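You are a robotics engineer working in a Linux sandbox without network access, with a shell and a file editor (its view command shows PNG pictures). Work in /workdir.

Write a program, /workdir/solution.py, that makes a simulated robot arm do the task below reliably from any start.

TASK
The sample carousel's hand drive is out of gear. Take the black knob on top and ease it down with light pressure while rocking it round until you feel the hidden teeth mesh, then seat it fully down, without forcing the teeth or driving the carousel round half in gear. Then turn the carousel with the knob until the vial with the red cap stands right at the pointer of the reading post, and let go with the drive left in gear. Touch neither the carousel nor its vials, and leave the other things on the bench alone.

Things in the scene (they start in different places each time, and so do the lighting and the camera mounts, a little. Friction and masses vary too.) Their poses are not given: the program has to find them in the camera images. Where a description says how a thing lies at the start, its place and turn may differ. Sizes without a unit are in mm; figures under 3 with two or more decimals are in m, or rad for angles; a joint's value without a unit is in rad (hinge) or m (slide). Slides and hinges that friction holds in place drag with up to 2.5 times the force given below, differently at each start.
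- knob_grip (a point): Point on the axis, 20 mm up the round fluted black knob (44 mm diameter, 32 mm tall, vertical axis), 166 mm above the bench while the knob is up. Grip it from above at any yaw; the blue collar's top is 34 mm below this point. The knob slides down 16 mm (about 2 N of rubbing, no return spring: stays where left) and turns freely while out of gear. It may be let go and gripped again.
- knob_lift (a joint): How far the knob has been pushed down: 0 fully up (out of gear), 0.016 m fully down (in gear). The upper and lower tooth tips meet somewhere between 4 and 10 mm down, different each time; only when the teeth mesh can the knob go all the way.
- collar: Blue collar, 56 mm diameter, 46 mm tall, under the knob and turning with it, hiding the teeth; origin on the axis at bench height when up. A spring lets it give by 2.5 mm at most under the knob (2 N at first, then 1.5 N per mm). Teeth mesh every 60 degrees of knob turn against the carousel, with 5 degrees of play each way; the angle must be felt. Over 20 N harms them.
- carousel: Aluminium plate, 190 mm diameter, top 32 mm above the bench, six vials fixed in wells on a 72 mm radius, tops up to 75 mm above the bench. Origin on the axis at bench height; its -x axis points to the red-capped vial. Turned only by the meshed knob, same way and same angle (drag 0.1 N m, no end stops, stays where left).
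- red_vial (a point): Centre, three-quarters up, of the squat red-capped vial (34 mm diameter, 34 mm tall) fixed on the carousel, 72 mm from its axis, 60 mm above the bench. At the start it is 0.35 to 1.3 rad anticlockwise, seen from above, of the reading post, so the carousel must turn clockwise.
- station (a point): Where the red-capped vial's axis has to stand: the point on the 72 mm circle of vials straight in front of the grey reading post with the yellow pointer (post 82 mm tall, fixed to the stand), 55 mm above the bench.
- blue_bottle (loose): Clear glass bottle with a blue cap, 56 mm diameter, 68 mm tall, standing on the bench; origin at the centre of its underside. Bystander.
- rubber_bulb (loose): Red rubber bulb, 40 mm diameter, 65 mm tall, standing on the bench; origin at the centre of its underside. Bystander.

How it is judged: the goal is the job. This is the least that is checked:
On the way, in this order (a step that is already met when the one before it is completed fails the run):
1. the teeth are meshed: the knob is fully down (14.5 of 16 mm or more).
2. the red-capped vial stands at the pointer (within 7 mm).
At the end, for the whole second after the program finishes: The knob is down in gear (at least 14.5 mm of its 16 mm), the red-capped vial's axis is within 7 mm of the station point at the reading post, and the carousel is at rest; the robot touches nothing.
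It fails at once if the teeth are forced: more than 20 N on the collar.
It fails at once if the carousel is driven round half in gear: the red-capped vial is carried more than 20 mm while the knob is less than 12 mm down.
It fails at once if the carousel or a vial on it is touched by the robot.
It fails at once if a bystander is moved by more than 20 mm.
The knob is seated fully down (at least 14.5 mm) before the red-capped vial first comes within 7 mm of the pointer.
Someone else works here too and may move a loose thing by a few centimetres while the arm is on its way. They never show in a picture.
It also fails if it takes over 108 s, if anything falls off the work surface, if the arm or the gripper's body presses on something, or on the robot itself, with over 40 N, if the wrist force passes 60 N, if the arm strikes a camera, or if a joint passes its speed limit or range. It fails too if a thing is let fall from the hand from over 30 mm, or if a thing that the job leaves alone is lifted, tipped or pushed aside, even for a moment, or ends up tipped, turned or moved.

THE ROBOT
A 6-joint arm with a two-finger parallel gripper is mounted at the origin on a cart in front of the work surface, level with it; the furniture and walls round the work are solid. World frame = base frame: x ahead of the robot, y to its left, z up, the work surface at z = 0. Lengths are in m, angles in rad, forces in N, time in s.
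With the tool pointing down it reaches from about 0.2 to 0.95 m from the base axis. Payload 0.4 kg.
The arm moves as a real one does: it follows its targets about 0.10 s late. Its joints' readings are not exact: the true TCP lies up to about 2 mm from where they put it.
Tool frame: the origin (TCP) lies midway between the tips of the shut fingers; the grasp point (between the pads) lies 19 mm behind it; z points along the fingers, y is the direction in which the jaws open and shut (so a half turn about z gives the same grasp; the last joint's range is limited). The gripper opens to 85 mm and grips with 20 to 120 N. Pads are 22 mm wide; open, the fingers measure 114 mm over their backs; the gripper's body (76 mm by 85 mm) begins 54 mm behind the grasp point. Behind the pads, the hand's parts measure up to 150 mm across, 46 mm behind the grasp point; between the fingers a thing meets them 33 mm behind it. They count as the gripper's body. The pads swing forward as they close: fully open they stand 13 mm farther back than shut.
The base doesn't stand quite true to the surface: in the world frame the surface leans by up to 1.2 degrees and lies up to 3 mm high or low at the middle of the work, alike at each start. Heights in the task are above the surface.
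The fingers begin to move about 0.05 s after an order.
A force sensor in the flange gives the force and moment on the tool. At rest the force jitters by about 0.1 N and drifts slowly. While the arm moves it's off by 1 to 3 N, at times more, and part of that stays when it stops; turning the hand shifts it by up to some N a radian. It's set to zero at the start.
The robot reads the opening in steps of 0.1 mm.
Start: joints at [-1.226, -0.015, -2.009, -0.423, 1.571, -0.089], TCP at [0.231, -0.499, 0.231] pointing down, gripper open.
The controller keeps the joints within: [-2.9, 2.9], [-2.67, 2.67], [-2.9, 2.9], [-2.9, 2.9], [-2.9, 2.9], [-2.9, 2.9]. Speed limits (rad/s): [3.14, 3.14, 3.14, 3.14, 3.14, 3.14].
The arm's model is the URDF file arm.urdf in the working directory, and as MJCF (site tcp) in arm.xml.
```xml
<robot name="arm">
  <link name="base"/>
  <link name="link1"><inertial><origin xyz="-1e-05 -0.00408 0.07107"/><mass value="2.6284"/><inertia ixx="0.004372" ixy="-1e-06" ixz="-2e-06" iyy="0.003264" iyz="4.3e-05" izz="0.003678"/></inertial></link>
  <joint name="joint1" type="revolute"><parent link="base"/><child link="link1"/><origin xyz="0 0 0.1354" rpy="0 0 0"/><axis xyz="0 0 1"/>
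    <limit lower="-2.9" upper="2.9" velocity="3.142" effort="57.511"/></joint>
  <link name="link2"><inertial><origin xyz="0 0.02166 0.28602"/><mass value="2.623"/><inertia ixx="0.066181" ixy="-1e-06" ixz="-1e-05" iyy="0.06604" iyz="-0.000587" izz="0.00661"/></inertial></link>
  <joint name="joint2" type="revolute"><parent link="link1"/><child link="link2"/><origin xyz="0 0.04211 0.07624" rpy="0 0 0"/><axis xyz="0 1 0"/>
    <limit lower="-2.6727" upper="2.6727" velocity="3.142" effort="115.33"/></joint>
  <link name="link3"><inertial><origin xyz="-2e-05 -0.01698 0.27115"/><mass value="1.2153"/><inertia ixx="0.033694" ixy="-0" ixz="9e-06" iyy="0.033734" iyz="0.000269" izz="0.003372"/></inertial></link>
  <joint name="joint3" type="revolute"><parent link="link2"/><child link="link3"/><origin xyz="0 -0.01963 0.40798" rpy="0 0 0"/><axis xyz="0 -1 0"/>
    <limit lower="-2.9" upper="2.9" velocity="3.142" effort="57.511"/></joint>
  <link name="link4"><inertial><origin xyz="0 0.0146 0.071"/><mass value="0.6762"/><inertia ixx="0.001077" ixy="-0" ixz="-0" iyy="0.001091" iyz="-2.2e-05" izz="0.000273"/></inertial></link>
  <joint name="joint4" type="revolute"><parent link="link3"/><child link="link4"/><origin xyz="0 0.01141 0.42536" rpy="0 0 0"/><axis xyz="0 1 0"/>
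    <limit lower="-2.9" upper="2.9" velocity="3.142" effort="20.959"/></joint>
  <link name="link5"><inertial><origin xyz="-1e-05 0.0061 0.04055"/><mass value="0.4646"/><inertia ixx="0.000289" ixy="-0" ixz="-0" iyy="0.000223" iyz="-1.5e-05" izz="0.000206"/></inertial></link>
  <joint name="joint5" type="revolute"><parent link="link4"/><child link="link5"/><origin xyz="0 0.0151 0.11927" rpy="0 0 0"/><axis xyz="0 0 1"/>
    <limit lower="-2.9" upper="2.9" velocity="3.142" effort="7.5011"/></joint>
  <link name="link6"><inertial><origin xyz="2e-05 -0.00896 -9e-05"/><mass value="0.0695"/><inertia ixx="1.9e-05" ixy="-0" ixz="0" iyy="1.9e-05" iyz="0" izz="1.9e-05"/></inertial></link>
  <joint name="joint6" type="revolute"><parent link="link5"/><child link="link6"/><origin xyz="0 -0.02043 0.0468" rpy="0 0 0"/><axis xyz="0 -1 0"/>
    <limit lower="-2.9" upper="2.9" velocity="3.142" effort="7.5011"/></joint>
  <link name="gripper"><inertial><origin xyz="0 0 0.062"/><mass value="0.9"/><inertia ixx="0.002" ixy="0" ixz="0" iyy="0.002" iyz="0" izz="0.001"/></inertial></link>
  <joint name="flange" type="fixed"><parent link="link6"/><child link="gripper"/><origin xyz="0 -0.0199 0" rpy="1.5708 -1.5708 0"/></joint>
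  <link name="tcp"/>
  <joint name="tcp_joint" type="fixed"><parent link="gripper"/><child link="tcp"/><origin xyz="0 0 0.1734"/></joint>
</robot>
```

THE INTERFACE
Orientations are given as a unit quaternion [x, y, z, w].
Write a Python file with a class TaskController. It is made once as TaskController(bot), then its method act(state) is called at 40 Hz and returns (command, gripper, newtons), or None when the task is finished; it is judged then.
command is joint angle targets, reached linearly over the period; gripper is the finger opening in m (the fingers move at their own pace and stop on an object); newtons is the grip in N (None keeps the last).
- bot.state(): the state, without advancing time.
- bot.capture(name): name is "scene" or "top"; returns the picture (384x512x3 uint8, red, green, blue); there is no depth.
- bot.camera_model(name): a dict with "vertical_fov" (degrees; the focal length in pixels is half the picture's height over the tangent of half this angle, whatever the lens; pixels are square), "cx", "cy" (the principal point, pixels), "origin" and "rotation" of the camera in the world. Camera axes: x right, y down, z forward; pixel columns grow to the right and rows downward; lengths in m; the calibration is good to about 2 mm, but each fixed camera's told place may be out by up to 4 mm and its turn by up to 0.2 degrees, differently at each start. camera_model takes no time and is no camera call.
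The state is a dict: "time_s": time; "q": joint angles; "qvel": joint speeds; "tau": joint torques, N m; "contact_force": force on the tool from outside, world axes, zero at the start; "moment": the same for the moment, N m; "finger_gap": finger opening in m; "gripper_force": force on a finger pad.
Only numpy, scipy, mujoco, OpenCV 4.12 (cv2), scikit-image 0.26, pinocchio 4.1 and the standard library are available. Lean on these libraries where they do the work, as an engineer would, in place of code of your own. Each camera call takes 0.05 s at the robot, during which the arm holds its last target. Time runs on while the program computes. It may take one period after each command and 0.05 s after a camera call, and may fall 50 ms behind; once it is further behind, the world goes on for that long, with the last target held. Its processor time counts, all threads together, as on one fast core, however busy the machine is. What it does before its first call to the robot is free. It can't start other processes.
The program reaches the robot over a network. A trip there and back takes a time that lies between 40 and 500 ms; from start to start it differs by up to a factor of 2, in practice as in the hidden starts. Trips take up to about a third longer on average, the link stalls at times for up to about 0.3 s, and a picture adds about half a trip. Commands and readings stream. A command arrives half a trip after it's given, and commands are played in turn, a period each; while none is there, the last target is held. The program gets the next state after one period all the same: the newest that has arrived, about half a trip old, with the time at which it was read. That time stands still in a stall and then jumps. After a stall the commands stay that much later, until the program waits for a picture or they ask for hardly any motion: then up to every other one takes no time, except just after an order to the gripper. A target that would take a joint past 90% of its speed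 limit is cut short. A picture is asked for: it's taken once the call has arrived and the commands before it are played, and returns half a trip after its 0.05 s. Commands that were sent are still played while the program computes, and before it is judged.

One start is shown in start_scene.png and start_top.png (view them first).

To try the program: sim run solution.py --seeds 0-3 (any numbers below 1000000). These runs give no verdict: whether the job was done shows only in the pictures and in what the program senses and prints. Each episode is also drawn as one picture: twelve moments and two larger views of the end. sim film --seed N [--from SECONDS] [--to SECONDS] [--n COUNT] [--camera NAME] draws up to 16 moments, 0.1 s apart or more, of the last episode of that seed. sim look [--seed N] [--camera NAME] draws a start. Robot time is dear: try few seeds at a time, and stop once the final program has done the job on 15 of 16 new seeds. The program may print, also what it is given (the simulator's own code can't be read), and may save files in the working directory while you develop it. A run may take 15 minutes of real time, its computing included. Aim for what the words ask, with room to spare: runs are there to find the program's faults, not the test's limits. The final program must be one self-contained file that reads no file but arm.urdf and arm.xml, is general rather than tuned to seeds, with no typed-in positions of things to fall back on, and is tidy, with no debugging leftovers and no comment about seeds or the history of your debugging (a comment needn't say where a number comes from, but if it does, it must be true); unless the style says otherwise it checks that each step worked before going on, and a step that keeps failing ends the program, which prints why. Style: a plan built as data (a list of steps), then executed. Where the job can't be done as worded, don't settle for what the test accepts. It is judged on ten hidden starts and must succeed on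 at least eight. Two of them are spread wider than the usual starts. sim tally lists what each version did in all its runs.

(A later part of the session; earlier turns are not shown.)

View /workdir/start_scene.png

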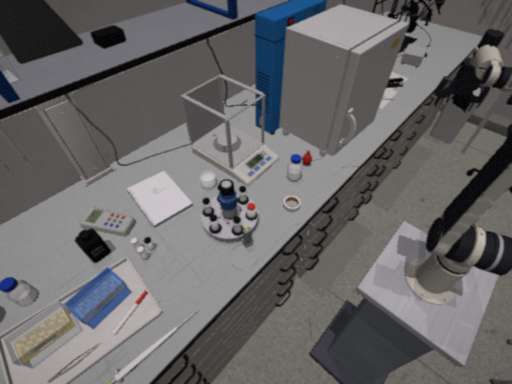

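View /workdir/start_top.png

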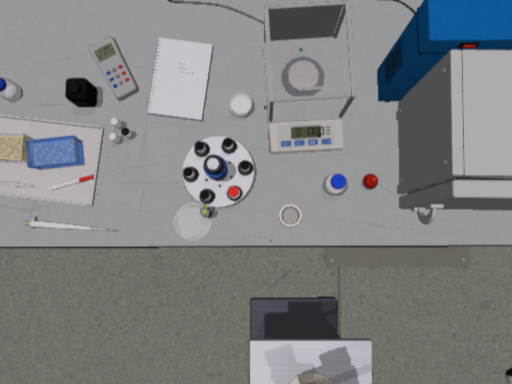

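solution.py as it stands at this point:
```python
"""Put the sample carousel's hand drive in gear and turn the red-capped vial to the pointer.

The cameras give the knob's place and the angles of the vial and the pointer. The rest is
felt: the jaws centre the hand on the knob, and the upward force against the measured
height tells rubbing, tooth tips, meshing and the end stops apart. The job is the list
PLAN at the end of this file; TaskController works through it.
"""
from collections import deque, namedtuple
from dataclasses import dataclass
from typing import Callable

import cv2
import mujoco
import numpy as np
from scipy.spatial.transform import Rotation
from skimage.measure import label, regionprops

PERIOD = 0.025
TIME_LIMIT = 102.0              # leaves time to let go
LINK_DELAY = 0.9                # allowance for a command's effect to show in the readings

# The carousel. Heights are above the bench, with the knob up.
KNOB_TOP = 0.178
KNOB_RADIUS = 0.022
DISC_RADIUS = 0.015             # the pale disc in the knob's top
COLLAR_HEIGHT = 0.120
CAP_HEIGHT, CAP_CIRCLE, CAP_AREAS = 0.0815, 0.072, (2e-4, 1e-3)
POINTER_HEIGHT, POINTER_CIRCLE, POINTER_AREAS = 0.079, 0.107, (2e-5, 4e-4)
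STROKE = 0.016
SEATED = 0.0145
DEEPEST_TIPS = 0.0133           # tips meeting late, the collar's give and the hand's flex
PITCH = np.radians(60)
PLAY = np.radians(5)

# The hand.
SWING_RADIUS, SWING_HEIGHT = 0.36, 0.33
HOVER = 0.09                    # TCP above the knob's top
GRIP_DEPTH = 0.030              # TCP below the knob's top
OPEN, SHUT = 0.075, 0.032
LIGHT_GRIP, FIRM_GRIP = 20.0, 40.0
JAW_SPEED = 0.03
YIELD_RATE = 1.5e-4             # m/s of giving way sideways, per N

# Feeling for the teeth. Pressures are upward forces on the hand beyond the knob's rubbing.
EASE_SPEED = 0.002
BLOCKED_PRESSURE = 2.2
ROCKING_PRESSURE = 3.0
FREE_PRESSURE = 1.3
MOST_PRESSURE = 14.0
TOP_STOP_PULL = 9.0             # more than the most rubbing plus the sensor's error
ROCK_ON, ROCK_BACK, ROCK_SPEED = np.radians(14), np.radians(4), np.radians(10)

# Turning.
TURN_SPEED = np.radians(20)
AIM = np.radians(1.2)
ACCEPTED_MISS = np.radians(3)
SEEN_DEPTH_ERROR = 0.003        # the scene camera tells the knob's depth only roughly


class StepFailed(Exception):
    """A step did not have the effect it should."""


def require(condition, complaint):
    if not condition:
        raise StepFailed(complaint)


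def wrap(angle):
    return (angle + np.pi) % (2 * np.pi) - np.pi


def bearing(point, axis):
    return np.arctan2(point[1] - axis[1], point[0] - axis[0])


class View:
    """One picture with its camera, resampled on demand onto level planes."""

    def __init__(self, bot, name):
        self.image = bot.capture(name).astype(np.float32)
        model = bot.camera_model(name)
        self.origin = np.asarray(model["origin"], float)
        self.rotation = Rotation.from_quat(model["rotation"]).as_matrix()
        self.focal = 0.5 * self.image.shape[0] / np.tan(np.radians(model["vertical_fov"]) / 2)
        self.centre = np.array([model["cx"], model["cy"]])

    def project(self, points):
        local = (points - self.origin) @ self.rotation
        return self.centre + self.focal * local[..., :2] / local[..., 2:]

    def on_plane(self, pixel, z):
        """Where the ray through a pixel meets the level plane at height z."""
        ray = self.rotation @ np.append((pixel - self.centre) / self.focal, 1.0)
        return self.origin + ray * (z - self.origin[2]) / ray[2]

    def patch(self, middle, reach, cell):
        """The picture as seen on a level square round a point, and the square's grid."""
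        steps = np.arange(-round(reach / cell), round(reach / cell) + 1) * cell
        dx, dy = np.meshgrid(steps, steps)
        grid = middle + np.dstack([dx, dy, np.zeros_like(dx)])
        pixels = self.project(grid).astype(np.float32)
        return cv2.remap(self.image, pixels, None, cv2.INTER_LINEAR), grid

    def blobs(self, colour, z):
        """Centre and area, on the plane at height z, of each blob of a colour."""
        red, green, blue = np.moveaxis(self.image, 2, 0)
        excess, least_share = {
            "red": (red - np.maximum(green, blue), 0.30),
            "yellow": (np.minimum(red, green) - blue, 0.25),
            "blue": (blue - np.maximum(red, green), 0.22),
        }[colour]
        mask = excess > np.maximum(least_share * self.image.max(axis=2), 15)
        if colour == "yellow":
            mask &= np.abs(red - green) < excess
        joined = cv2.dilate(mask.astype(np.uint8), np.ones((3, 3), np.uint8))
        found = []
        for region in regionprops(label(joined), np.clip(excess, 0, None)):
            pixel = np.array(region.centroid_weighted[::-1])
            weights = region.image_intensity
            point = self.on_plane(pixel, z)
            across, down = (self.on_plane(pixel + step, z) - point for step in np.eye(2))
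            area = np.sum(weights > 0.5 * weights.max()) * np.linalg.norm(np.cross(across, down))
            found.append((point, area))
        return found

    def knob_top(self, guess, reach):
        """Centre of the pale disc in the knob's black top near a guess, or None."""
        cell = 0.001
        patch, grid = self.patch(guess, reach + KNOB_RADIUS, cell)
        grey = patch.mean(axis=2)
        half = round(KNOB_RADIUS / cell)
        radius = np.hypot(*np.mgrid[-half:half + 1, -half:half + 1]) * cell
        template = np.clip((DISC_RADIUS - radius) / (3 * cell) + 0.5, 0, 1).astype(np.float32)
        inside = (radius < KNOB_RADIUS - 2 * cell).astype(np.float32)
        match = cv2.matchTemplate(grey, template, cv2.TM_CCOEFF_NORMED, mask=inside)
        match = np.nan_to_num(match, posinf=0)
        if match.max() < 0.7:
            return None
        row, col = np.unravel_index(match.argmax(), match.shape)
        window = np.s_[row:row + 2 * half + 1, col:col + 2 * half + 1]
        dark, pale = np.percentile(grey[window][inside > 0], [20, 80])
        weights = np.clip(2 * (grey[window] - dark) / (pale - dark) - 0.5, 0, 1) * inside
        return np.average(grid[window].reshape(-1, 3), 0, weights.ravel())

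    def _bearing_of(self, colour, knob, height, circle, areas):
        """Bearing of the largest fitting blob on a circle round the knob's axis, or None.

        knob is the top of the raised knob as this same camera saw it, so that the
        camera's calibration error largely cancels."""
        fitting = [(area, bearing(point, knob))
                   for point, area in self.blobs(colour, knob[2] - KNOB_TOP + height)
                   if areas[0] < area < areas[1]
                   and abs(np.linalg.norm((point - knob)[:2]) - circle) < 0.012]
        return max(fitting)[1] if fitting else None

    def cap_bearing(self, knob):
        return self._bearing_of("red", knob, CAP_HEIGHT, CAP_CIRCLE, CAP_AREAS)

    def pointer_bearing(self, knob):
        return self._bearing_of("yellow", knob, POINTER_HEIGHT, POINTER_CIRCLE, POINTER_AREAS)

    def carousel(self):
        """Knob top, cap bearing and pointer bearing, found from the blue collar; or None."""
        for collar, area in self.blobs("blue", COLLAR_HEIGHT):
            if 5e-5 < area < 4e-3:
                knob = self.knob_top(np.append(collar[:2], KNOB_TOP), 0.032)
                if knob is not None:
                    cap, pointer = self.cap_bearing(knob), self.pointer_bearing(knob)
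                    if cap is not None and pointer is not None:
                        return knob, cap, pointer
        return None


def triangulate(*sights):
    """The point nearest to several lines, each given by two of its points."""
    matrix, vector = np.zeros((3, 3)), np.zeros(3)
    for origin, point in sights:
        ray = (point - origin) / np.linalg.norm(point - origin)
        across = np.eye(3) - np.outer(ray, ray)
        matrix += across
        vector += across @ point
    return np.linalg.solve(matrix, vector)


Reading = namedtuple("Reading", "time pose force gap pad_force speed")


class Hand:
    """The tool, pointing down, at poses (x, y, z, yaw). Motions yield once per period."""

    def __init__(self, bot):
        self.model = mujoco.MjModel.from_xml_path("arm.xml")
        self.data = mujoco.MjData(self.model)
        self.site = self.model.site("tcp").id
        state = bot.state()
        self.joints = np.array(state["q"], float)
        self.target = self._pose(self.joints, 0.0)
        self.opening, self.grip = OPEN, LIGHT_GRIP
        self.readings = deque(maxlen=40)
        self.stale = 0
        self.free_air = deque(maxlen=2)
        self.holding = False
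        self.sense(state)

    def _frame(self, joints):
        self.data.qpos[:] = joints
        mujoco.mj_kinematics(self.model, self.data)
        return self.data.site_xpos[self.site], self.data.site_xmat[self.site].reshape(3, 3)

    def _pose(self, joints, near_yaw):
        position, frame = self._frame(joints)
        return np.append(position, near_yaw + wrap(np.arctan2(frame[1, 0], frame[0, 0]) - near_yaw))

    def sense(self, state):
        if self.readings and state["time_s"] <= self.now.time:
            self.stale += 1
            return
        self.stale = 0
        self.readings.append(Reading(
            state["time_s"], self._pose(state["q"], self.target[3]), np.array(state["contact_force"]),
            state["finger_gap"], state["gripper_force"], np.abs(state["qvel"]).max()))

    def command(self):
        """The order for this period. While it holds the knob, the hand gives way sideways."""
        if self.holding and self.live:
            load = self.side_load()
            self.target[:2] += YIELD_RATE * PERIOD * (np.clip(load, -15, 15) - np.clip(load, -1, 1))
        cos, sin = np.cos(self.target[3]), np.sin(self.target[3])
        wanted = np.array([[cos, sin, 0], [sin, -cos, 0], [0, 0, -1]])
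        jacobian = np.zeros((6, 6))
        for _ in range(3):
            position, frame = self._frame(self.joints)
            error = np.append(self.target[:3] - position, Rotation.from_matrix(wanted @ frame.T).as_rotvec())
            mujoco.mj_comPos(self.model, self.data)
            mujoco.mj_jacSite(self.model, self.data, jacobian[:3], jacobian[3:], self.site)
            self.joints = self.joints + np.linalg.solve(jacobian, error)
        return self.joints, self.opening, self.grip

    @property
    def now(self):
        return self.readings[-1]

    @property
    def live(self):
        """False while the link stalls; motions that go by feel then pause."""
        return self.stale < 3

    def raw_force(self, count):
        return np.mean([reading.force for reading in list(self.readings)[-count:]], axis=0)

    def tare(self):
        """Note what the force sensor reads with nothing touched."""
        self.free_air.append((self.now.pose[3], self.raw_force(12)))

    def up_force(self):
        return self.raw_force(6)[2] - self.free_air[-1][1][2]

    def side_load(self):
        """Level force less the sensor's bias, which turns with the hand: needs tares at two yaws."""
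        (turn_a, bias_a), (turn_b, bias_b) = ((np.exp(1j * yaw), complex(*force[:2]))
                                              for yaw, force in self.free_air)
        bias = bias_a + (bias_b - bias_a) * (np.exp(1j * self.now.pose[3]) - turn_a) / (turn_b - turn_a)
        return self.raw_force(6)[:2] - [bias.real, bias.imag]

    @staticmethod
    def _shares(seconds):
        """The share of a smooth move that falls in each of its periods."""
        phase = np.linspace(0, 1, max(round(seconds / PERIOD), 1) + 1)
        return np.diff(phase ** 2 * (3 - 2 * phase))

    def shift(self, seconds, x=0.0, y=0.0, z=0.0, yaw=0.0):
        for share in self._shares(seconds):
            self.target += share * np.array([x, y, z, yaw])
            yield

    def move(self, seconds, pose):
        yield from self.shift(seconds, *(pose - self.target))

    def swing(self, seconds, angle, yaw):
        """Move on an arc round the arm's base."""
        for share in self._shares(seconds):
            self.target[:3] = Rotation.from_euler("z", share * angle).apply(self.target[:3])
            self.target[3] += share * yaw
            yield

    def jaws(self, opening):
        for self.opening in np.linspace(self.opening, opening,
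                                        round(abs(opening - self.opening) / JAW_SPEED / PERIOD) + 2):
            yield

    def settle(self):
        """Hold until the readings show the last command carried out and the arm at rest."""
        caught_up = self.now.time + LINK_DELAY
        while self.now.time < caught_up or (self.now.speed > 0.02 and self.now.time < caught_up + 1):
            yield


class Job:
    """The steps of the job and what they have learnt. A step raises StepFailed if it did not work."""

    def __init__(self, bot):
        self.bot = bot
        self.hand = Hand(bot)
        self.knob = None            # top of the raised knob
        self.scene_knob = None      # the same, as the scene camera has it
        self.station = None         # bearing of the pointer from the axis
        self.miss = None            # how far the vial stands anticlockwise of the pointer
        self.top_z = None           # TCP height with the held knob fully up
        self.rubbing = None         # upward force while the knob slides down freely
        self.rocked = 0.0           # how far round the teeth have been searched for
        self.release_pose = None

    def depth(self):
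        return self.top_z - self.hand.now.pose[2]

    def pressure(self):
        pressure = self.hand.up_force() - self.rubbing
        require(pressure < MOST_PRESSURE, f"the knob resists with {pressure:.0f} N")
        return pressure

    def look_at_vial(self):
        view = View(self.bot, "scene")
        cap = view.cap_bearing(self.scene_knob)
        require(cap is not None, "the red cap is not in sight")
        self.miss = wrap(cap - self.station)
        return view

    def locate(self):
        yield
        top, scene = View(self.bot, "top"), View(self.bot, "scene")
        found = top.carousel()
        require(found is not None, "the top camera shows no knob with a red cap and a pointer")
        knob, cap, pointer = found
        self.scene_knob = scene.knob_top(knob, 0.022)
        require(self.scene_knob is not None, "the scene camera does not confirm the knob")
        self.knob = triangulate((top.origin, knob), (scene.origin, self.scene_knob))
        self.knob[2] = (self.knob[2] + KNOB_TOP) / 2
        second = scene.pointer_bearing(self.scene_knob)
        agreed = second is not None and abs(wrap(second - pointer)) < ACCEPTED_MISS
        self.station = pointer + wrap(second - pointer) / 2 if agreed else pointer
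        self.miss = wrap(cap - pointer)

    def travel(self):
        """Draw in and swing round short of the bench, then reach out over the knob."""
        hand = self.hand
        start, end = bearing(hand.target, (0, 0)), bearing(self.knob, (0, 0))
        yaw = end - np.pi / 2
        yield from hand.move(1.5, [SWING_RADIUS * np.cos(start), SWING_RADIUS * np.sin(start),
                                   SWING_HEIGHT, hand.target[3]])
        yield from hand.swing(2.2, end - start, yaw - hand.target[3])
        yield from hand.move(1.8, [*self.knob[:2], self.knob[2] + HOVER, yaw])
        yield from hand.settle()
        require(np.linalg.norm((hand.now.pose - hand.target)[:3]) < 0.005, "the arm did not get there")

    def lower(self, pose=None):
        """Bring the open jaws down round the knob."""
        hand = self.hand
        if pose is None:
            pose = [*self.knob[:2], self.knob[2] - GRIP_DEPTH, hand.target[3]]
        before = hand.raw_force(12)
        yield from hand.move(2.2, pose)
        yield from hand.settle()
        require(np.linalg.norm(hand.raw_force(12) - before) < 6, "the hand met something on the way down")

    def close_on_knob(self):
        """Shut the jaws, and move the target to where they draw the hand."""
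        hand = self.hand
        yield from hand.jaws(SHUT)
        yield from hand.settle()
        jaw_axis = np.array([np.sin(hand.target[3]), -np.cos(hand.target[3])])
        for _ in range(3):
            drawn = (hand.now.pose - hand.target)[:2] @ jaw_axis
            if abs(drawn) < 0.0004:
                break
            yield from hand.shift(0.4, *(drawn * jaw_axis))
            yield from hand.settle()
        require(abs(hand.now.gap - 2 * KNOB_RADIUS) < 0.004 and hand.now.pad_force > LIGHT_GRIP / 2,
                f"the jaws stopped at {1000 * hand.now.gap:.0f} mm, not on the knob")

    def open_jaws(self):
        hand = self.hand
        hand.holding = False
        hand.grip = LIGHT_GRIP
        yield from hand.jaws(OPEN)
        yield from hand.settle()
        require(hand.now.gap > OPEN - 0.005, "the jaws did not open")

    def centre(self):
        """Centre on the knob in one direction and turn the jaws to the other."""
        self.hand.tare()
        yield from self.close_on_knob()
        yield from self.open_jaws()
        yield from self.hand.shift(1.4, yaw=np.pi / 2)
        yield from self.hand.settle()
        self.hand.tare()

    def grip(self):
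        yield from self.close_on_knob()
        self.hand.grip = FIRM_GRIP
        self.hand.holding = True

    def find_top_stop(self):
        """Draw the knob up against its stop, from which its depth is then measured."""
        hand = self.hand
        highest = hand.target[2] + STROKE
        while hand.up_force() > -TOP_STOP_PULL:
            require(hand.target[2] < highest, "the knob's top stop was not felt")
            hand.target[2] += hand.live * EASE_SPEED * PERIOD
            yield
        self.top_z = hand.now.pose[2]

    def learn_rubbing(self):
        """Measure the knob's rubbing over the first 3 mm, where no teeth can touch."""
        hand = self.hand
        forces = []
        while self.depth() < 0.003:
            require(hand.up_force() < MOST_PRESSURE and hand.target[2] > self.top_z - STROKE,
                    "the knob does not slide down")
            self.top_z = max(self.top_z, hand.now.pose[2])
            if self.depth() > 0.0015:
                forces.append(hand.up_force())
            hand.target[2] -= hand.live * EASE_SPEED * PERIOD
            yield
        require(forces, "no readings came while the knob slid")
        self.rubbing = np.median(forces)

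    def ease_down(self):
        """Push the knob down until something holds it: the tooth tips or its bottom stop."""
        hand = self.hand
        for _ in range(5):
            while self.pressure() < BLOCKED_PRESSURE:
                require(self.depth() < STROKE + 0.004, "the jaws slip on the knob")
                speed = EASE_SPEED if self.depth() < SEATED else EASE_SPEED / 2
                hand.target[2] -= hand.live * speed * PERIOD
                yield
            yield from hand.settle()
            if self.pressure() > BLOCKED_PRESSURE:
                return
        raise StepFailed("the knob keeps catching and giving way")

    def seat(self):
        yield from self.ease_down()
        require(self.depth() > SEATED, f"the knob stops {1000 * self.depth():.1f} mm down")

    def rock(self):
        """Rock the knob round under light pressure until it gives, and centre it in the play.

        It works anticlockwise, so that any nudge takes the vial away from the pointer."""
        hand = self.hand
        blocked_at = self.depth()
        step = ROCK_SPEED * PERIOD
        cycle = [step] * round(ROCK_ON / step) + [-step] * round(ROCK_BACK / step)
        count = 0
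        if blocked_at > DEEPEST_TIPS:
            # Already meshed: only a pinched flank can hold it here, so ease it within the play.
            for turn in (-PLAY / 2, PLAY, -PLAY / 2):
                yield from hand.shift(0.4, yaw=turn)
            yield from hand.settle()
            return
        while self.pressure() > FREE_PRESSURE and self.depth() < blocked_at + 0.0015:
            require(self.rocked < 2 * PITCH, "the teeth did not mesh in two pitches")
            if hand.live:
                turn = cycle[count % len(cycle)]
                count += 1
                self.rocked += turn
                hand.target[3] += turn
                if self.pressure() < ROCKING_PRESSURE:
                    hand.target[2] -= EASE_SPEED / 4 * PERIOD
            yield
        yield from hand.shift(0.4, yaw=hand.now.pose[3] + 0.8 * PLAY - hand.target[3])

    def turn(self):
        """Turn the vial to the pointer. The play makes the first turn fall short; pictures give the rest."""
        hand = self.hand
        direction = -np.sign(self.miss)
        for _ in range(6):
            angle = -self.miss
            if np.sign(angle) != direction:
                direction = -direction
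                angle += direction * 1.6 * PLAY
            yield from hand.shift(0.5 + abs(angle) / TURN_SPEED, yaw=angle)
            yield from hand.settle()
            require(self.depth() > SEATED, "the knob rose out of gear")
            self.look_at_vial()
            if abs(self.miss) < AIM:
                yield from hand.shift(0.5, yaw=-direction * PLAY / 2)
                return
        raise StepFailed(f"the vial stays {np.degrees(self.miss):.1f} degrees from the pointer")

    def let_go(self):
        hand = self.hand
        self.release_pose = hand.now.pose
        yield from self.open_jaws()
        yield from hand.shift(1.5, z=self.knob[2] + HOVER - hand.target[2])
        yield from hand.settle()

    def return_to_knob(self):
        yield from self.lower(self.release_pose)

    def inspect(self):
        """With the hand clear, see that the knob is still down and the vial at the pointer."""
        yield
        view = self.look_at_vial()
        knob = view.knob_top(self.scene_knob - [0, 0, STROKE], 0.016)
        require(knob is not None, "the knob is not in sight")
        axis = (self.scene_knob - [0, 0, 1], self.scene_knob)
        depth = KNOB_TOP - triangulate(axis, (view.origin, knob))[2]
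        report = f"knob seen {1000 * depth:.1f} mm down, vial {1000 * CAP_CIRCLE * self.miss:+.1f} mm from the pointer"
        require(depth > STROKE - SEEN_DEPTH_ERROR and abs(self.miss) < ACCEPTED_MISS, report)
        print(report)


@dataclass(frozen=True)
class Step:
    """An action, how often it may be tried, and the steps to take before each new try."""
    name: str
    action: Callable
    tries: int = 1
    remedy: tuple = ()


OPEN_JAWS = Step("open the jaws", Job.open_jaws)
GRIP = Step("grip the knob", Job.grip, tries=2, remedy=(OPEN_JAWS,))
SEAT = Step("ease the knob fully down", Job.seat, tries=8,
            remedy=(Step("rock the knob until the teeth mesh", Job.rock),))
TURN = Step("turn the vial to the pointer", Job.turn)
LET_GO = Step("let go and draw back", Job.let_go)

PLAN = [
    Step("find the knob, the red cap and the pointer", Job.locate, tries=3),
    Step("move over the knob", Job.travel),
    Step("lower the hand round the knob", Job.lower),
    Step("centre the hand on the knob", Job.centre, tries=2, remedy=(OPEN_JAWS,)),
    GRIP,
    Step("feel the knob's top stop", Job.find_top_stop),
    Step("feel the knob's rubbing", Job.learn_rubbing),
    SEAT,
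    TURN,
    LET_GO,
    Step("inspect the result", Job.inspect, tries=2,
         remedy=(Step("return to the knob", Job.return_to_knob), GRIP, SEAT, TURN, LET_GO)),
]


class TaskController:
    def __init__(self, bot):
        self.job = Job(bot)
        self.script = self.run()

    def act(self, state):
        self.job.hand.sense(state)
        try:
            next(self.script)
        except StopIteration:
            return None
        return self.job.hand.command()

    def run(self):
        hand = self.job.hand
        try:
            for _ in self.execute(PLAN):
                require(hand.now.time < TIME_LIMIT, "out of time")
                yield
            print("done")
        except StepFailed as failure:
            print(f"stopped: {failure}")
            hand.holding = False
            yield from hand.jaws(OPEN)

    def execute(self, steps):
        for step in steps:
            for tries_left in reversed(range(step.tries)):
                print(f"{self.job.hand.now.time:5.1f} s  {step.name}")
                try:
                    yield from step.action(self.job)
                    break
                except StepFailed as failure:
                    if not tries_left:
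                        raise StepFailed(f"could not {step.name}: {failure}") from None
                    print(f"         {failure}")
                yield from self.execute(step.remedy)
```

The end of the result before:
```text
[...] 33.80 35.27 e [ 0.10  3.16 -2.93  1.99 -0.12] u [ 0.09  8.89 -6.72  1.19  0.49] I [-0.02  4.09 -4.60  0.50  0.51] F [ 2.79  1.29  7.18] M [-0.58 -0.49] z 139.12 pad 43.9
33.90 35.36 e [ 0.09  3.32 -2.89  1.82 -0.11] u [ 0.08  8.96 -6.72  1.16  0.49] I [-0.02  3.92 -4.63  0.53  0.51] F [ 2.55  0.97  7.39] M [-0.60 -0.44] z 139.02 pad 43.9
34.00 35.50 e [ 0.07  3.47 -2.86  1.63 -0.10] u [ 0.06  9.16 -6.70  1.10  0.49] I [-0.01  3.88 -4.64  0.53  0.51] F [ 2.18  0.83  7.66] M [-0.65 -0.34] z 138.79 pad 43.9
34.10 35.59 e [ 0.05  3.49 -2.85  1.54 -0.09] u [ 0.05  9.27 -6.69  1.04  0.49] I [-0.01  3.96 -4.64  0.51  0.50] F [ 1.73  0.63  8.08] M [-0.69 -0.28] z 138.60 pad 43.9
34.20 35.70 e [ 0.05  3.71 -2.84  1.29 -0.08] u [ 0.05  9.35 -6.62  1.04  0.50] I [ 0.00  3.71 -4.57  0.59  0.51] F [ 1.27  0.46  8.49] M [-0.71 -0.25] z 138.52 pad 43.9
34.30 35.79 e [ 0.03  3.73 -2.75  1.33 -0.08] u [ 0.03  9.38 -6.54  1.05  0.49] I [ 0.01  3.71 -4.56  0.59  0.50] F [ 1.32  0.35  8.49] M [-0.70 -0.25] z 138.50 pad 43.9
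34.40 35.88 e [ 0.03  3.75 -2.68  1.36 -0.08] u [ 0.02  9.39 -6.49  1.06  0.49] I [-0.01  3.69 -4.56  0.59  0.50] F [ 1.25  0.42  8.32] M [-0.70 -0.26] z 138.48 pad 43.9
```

```bash
cd /workdir; cat > t2.py <<'E'
import pickle,glob
exec(open('solution.py').read())
class B:
    def __init__(s,p):s.p=p
    def capture(s,n):return s.p[1]
    def camera_model(s,n):return s.p[2]
ims=[]
for f in sorted(glob.glob('data/p_*.pkl')):
    P=pickle.load(open(f,'rb'))
    if len(P)<4:continue
    T,S,E=[View(B(p),'') for p in (P[0],P[1],P[-1])]
    k=S.knob_top(T.carousel()[0],.022);k2=E.knob_top(k-[0,0,STROKE],.016)
    d=KNOB_TOP-triangulate((k-[0,0,1],k),(E.origin,k2))[2]
    out=[]
    for v in (S,E):
        u=v.project(k-[0,0,.065]);c=np.round(u).astype(int);w=v.image[c[1]-24:c[1]+24,c[0]-20:c[0]+20]
        ex=(w[...,2]-w[...,0])/(w.max(2)+10);m=np.clip((ex-.2)/.2,0,1);yy,xx=np.mgrid[:48,:40]
        px=np.array([(m*xx).sum(),(m*yy).sum()])/m.sum()+c-[20,24]
        out.append(triangulate((k-[0,0,1],k),(v.origin,v.on_plane(px,.11)))[2])
        ims.append(cv2.resize(v.image[c[1]-30:c[1]+34,c[0]-24:c[0]+40].astype(np.uint8),None,fx=4,fy=4,interpolation=cv2.INTER_CUBIC))
    print(f,'disc %.1f collar %.1f'%(d*1e3,(out[0]-out[1])*1e3))
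cv2.imwrite('z.png',np.vstack([np.hstack(ims[0::2]),np.hstack(ims[1::2])])[...,::-1])
E
python t2.py
```

View /workdir/z.png

```text
data/p_52697.pkl disc 15.8 collar 16.0
data/p_58998.pkl disc 13.4 collar 16.1
data/p_59941.pkl disc 14.2 collar 17.3
data/p_61774.pkl disc 15.4 collar 16.1
data/p_62127.pkl disc 17.6 collar 17.9
```

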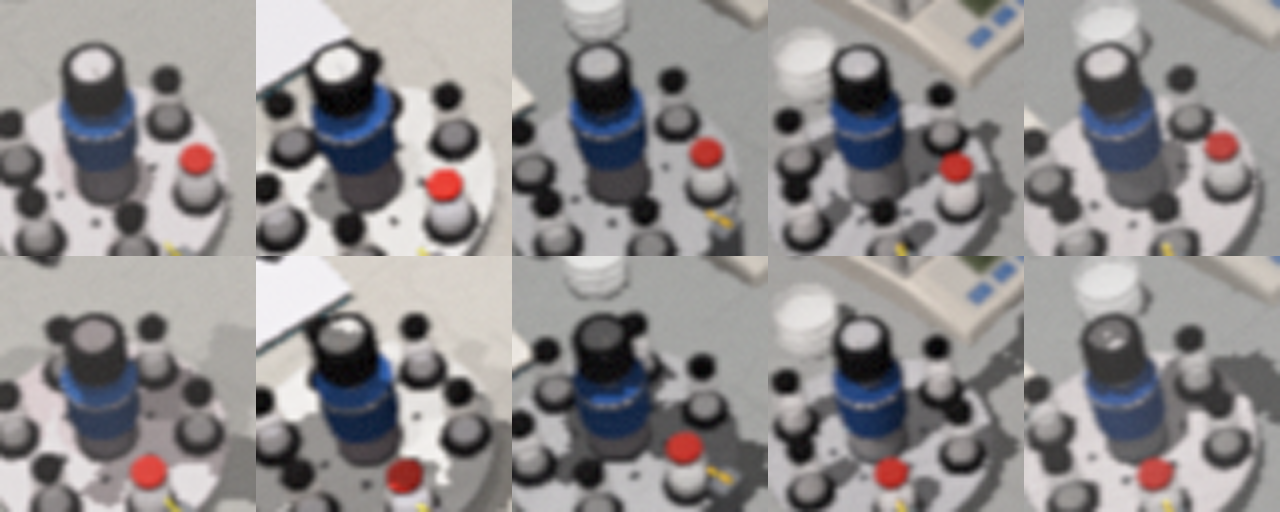

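```bash
cd /workdir; python - <<'E'
h=open('s_head.py').read();r=open('s_rest.py').read();v=open('s_vision.py').read()
def sub(s,a,b):
    assert s.count(a)==1,a
    return s.replace(a,b)
def cut(s,a,b,new=''):
    i=s.index(a);j=s.index(b,i);return s[:i]+new+s[j:]
h=cut(h,"SEATED = 0.0145","PITCH =","SEATED = 0.0145\nDEEPEST_TIPS = 0.0135           # tips meeting late, the collar's give and the hand's flex\n")
h=cut(h,"TOP_STOP_PULL","ROCK_ON")
h=cut(h,"SEEN_DEPTH_ERROR","\n\n\nclass").replace("radians(3)\n\n\n\n","radians(3)\n\n\n")
h=sub(h,"COLLAR_HEIGHT = 0.120","COLLAR_HEIGHT = 0.115")
h=sub(h,"GRIP_DEPTH = 0.030              # TCP below the knob's top\n","GRIP_DEPTH = 0.034              # TCP below the knob's top, jaws open\nPAD_SWING = 13 / 85             # how far the pads come forward per unit of closing\n")
h=sub(h,"tells rubbing, tooth tips, meshing and the end stops apart","tells rubbing, tooth tips, meshing and the bottom stop apart")
h=sub(h,"YIELD_RATE = 1.5e-4","YIELD_RATE = 1e-4  ")
v=sub(v,"""            pixel = np.array(region.centroid_weighted[::-1])
            weights = region.image_intensity
""","""            weights = region.image_intensity[region.image]
            half = 0.5 * weights.max()
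            # Capped weights keep a shadow across the blob from shifting its centre.
            pixel = np.average(region.coords[:, ::-1], 0, np.minimum(weights, half))
""")
v=sub(v,"np.sum(weights > 0.5 * weights.max())","np.sum(weights > half)")
v=sub(v,"    def _bearing_of(",'''    def collar_height(self, knob):
        """Height of the middle of the collar's blue, under the knob's top. Needs a slanting view."""
        patch, grid = self.patch(knob - [0, 0, KNOB_TOP - COLLAR_HEIGHT], 0.07, 0.002)
        blueness = (patch[..., 2] - patch[..., 0]) / (patch.max(axis=2) + 10)
        weights = np.clip(5 * blueness - 1, 0, 1).ravel()
        require(weights.sum() > 100, "the blue collar is not in sight")
        middle = np.average(grid.reshape(-1, 3), 0, weights)
        return triangulate((knob - [0, 0, 1], knob), (self.origin, middle))[2]

    def _bearing_of(''')
r=cut(r,"    def jaws(self","    def settle",'''    def jaws(self, opening):
        """Move the jaws, and the hand so that the pads keep their height and don't push the knob."""
        periods = round(abs(opening - self.opening) / JAW_SPEED / PERIOD) + 1
        for ordered in np.linspace(self.opening, opening, periods + 1):
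            self.target[2] += PAD_SWING * (max(self.opening, 2 * KNOB_RADIUS) - max(ordered, 2 * KNOB_RADIUS))
            self.opening = ordered
            yield

''')
r=cut(r,"    def find_top_stop","    def ease_down",'''    def learn_rubbing(self):
        """Measure the knob's rubbing early in its stroke, where no teeth can touch."""
        hand = self.hand
        self.top_z = hand.now.pose[2]
        forces = []
        while self.depth() < 0.0028:
            require(hand.up_force() < MOST_PRESSURE and hand.target[2] > self.top_z - STROKE,
                    "the knob does not slide down")
            if self.depth() > 0.001:
                forces.append(hand.up_force())
            hand.target[2] -= hand.live * EASE_SPEED * PERIOD
            yield
        self.rubbing = np.median(forces + [hand.up_force()])

''')
r=sub(r,'''        require(self.depth() > SEATED, f"the knob stops''','''        require(self.depth() > DEEPEST_TIPS, f"the knob stops''')
r=sub(r,'''    def seat(self):
''','''    def seat(self):
        """Ease the knob down. Held deeper than the tips can hold it, it is on its bottom stop."""
''')
r=sub(r,'require(self.depth() > SEATED, "the knob rose','require(self.depth() > DEEPEST_TIPS, "the knob rose')
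r=cut(r,"        if blocked_at > DEEPEST_TIPS:","        while self.pressure() > FREE")
r=sub(r,'''        blocked_at = self.depth()
''','''        blocked_at = self.depth()
        require(blocked_at < DEEPEST_TIPS, "the knob is past the tooth tips")
''')
r=cut(r,"        knob = view.knob_top(self.scene_knob - ","        report =","        depth = self.collar_up - view.collar_height(self.scene_knob)\n")
r=sub(r,"depth > STROKE - SEEN_DEPTH_ERROR","depth > SEATED")
r=sub(r,"        self.station = None ","        self.collar_up = None       # the collar's height then, by the same camera\n        self.station = None ")
r=sub(r,"        second = scene.pointer","        self.collar_up = scene.collar_height(self.scene_knob)\n        second = scene.pointer")
r=sub(r,'''    Step("feel the knob's top stop", Job.find_top_stop),\n''','')
r=sub(r,'''        self.release_pose = hand.now.pose
        yield from self.open_jaws()
''','''        held_at = hand.now.pose - hand.target
        yield from self.open_jaws()
        self.release_pose = hand.target + held_at
''')
r=r.replace("held_at","deflection")
open('s_head.py','w').write(h);open('s_rest.py','w').write(r);open('s_vision.py','w').write(v)
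E
cat s_head.py s_vision.py s_rest.py > solution.py; cat solution.py devtail.py > dev.py
cat > t2.py <<'E'
import pickle,glob
exec(open('solution.py').read())
class B:
    def __init__(s,p):s.p=p
    def capture(s,n):return s.p[1]
    def camera_model(s,n):return s.p[2]
for f in sorted(glob.glob('data/p_*.pkl')):
    P=pickle.load(open(f,'rb'))
    if len(P)<4:continue
    T,S,E2,E=[View(B(p),'') for p in (P[0],P[1],P[-2],P[-1])]
    k0,c,p=T.carousel();k=S.knob_top(k0,.022);d=lambda a,b:np.nan if a is None else np.degrees(wrap(a-b))
    print(f,'depth %.1f  cap scene-top %.1f pointer %.1f  end %.1f %.1f'%(1e3*(S.collar_height(k)-E.collar_height(k)),d(S.cap_bearing(k),c),d(S.pointer_bearing(k),p),d(E2.cap_bearing(k),p),d(E.cap_bearing(k),p)))
E
python t2.py && sim run dev.py --seeds 1,6,7,8
```

```text
data/p_52697.pkl depth 15.8  cap scene-top 0.6 pointer 0.5  end 0.1 0.1
data/p_58998.pkl depth 16.0  cap scene-top 0.6 pointer 0.6  end 0.8 0.9
data/p_59941.pkl depth 17.6  cap scene-top 0.5 pointer 0.3  end 0.8 1.5
data/p_61774.pkl depth 16.1  cap scene-top 0.6 pointer 0.2  end -0.0 -0.0
data/p_62127.pkl depth 18.2  cap scene-top -0.5 pointer -0.3  end -0.4 -0.4
seed 1: ran (36.58 s, 0.17 s of it while the program computed)
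  peaks (forces smoothed over 0.04 s; joint_speed as a share of its limit): {'wrist_N': 18.33, 'joint_speed': 0.53}
  printed:
      0.0 s  find the knob, the red cap and the pointer
      0.0 s  move over the knob
      8.0 s  lower the hand round the knob
     11.1 s  centre the hand on the knob
     19.5 s  grip the knob
     24.4 s  feel the knob's rubbing
    stopped: could not feel the knob's rubbing: the knob does not slide down
seed 6: ran (53.66 s, 0.23 s of it while the program computed)
  peaks (forces smoothed over 0.04 s; joint_speed as a share of its limit): {'wrist_N': 9.66, 'joint_speed': 0.54}
  printed:
      0.0 s  find the knob, the red cap and the pointer
      0.0 s  move over the knob
      7.6 s  lower the hand round the knob
     10.7 s  centre the hand on the knob
     17.8 s  grip the knob
     20.1 s  feel the knob's rubbing
     24.2 s  ease the knob fully down
             the knob stops 6.7 mm down
     26.4 s  rock the knob until the teeth mesh
     33.6 s  ease the knob fully down
     38.6 s  turn the vial to the pointer
     46.7 s  let go and draw back
     51.5 s  inspect the result
    knob seen 15.9 mm down, vial -0.2 mm from the pointer
    done
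    data/r_58135.pkl rub 2.3 maxP 5.3 rockP 4.6 side 6.5 rocked 44 depth(turn) (np.float64(16.0), np.float64(16.1)) miss0 66.0 misses [66.   3.3 -0.2 -0.2]
seed 7: ran (48.39 s, 0.17 s of it while the program computed)
  peaks (forces smoothed over 0.04 s; joint_speed as a share of its limit): {'wrist_N': 10.07, 'joint_speed': 0.54}
  printed:
      0.0 s  find the knob, the red cap and the pointer
      0.0 s  move over the knob
      7.5 s  lower the hand round the knob
     10.6 s  centre the hand on the knob
     17.7 s  grip the knob
     20.1 s  feel the knob's rubbing
     24.1 s  ease the knob fully down
             the knob stops 10.8 mm down
     27.8 s  rock the knob until the teeth mesh
     31.2 s  ease the knob fully down
     34.3 s  turn the vial to the pointer
     41.5 s  let go and draw back
     46.3 s  inspect the result
    knob seen 20.2 mm down, vial -0.0 mm from the pointer
    done
    data/r_58403.pkl rub 2.4 maxP 6.1 rockP 5.3 side 6.9 rocked 22 depth(turn) (np.float64(16.1), np.float64(16.1)) miss0 50.3 misses [50.3  4.4  0.  -0. ]
seed 8: ran (54.38 s, 0.18 s of it while the program computed)
  peaks (forces smoothed over 0.04 s; joint_speed as a share of its limit): {'wrist_N': 9.79, 'joint_speed': 0.54}
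  printed:
      0.0 s  find the knob, the red cap and the pointer
      0.0 s  move over the knob
      7.7 s  lower the hand round the knob
     10.8 s  centre the hand on the knob
     17.9 s  grip the knob
     21.6 s  feel the knob's rubbing
     26.0 s  ease the knob fully down
             the knob stops 8.4 mm down
     28.7 s  rock the knob until the teeth mesh
     35.5 s  ease the knob fully down
     39.6 s  turn the vial to the pointer
     47.4 s  let go and draw back
     52.2 s  inspect the result
    knob seen 19.9 mm down, vial -0.5 mm from the pointer
    done
    data/r_54702.pkl rub 2.1 maxP 6.3 rockP 4.7 side 7.2 rocked 40 depth(turn) (np.float64(16.1), np.float64(16.1)) miss0 56.6 misses [56.6  4.4  0.1 -0.4]
seed 1 drawn, picture: /workdir/pics/film_19_1.png
seed 6 drawn, picture: /workdir/pics/film_19_6.png
seed 7 drawn, picture: /workdir/pics/film_19_7.png
seed 8 drawn, picture: /workdir/pics/film_19_8.png
4 run
```

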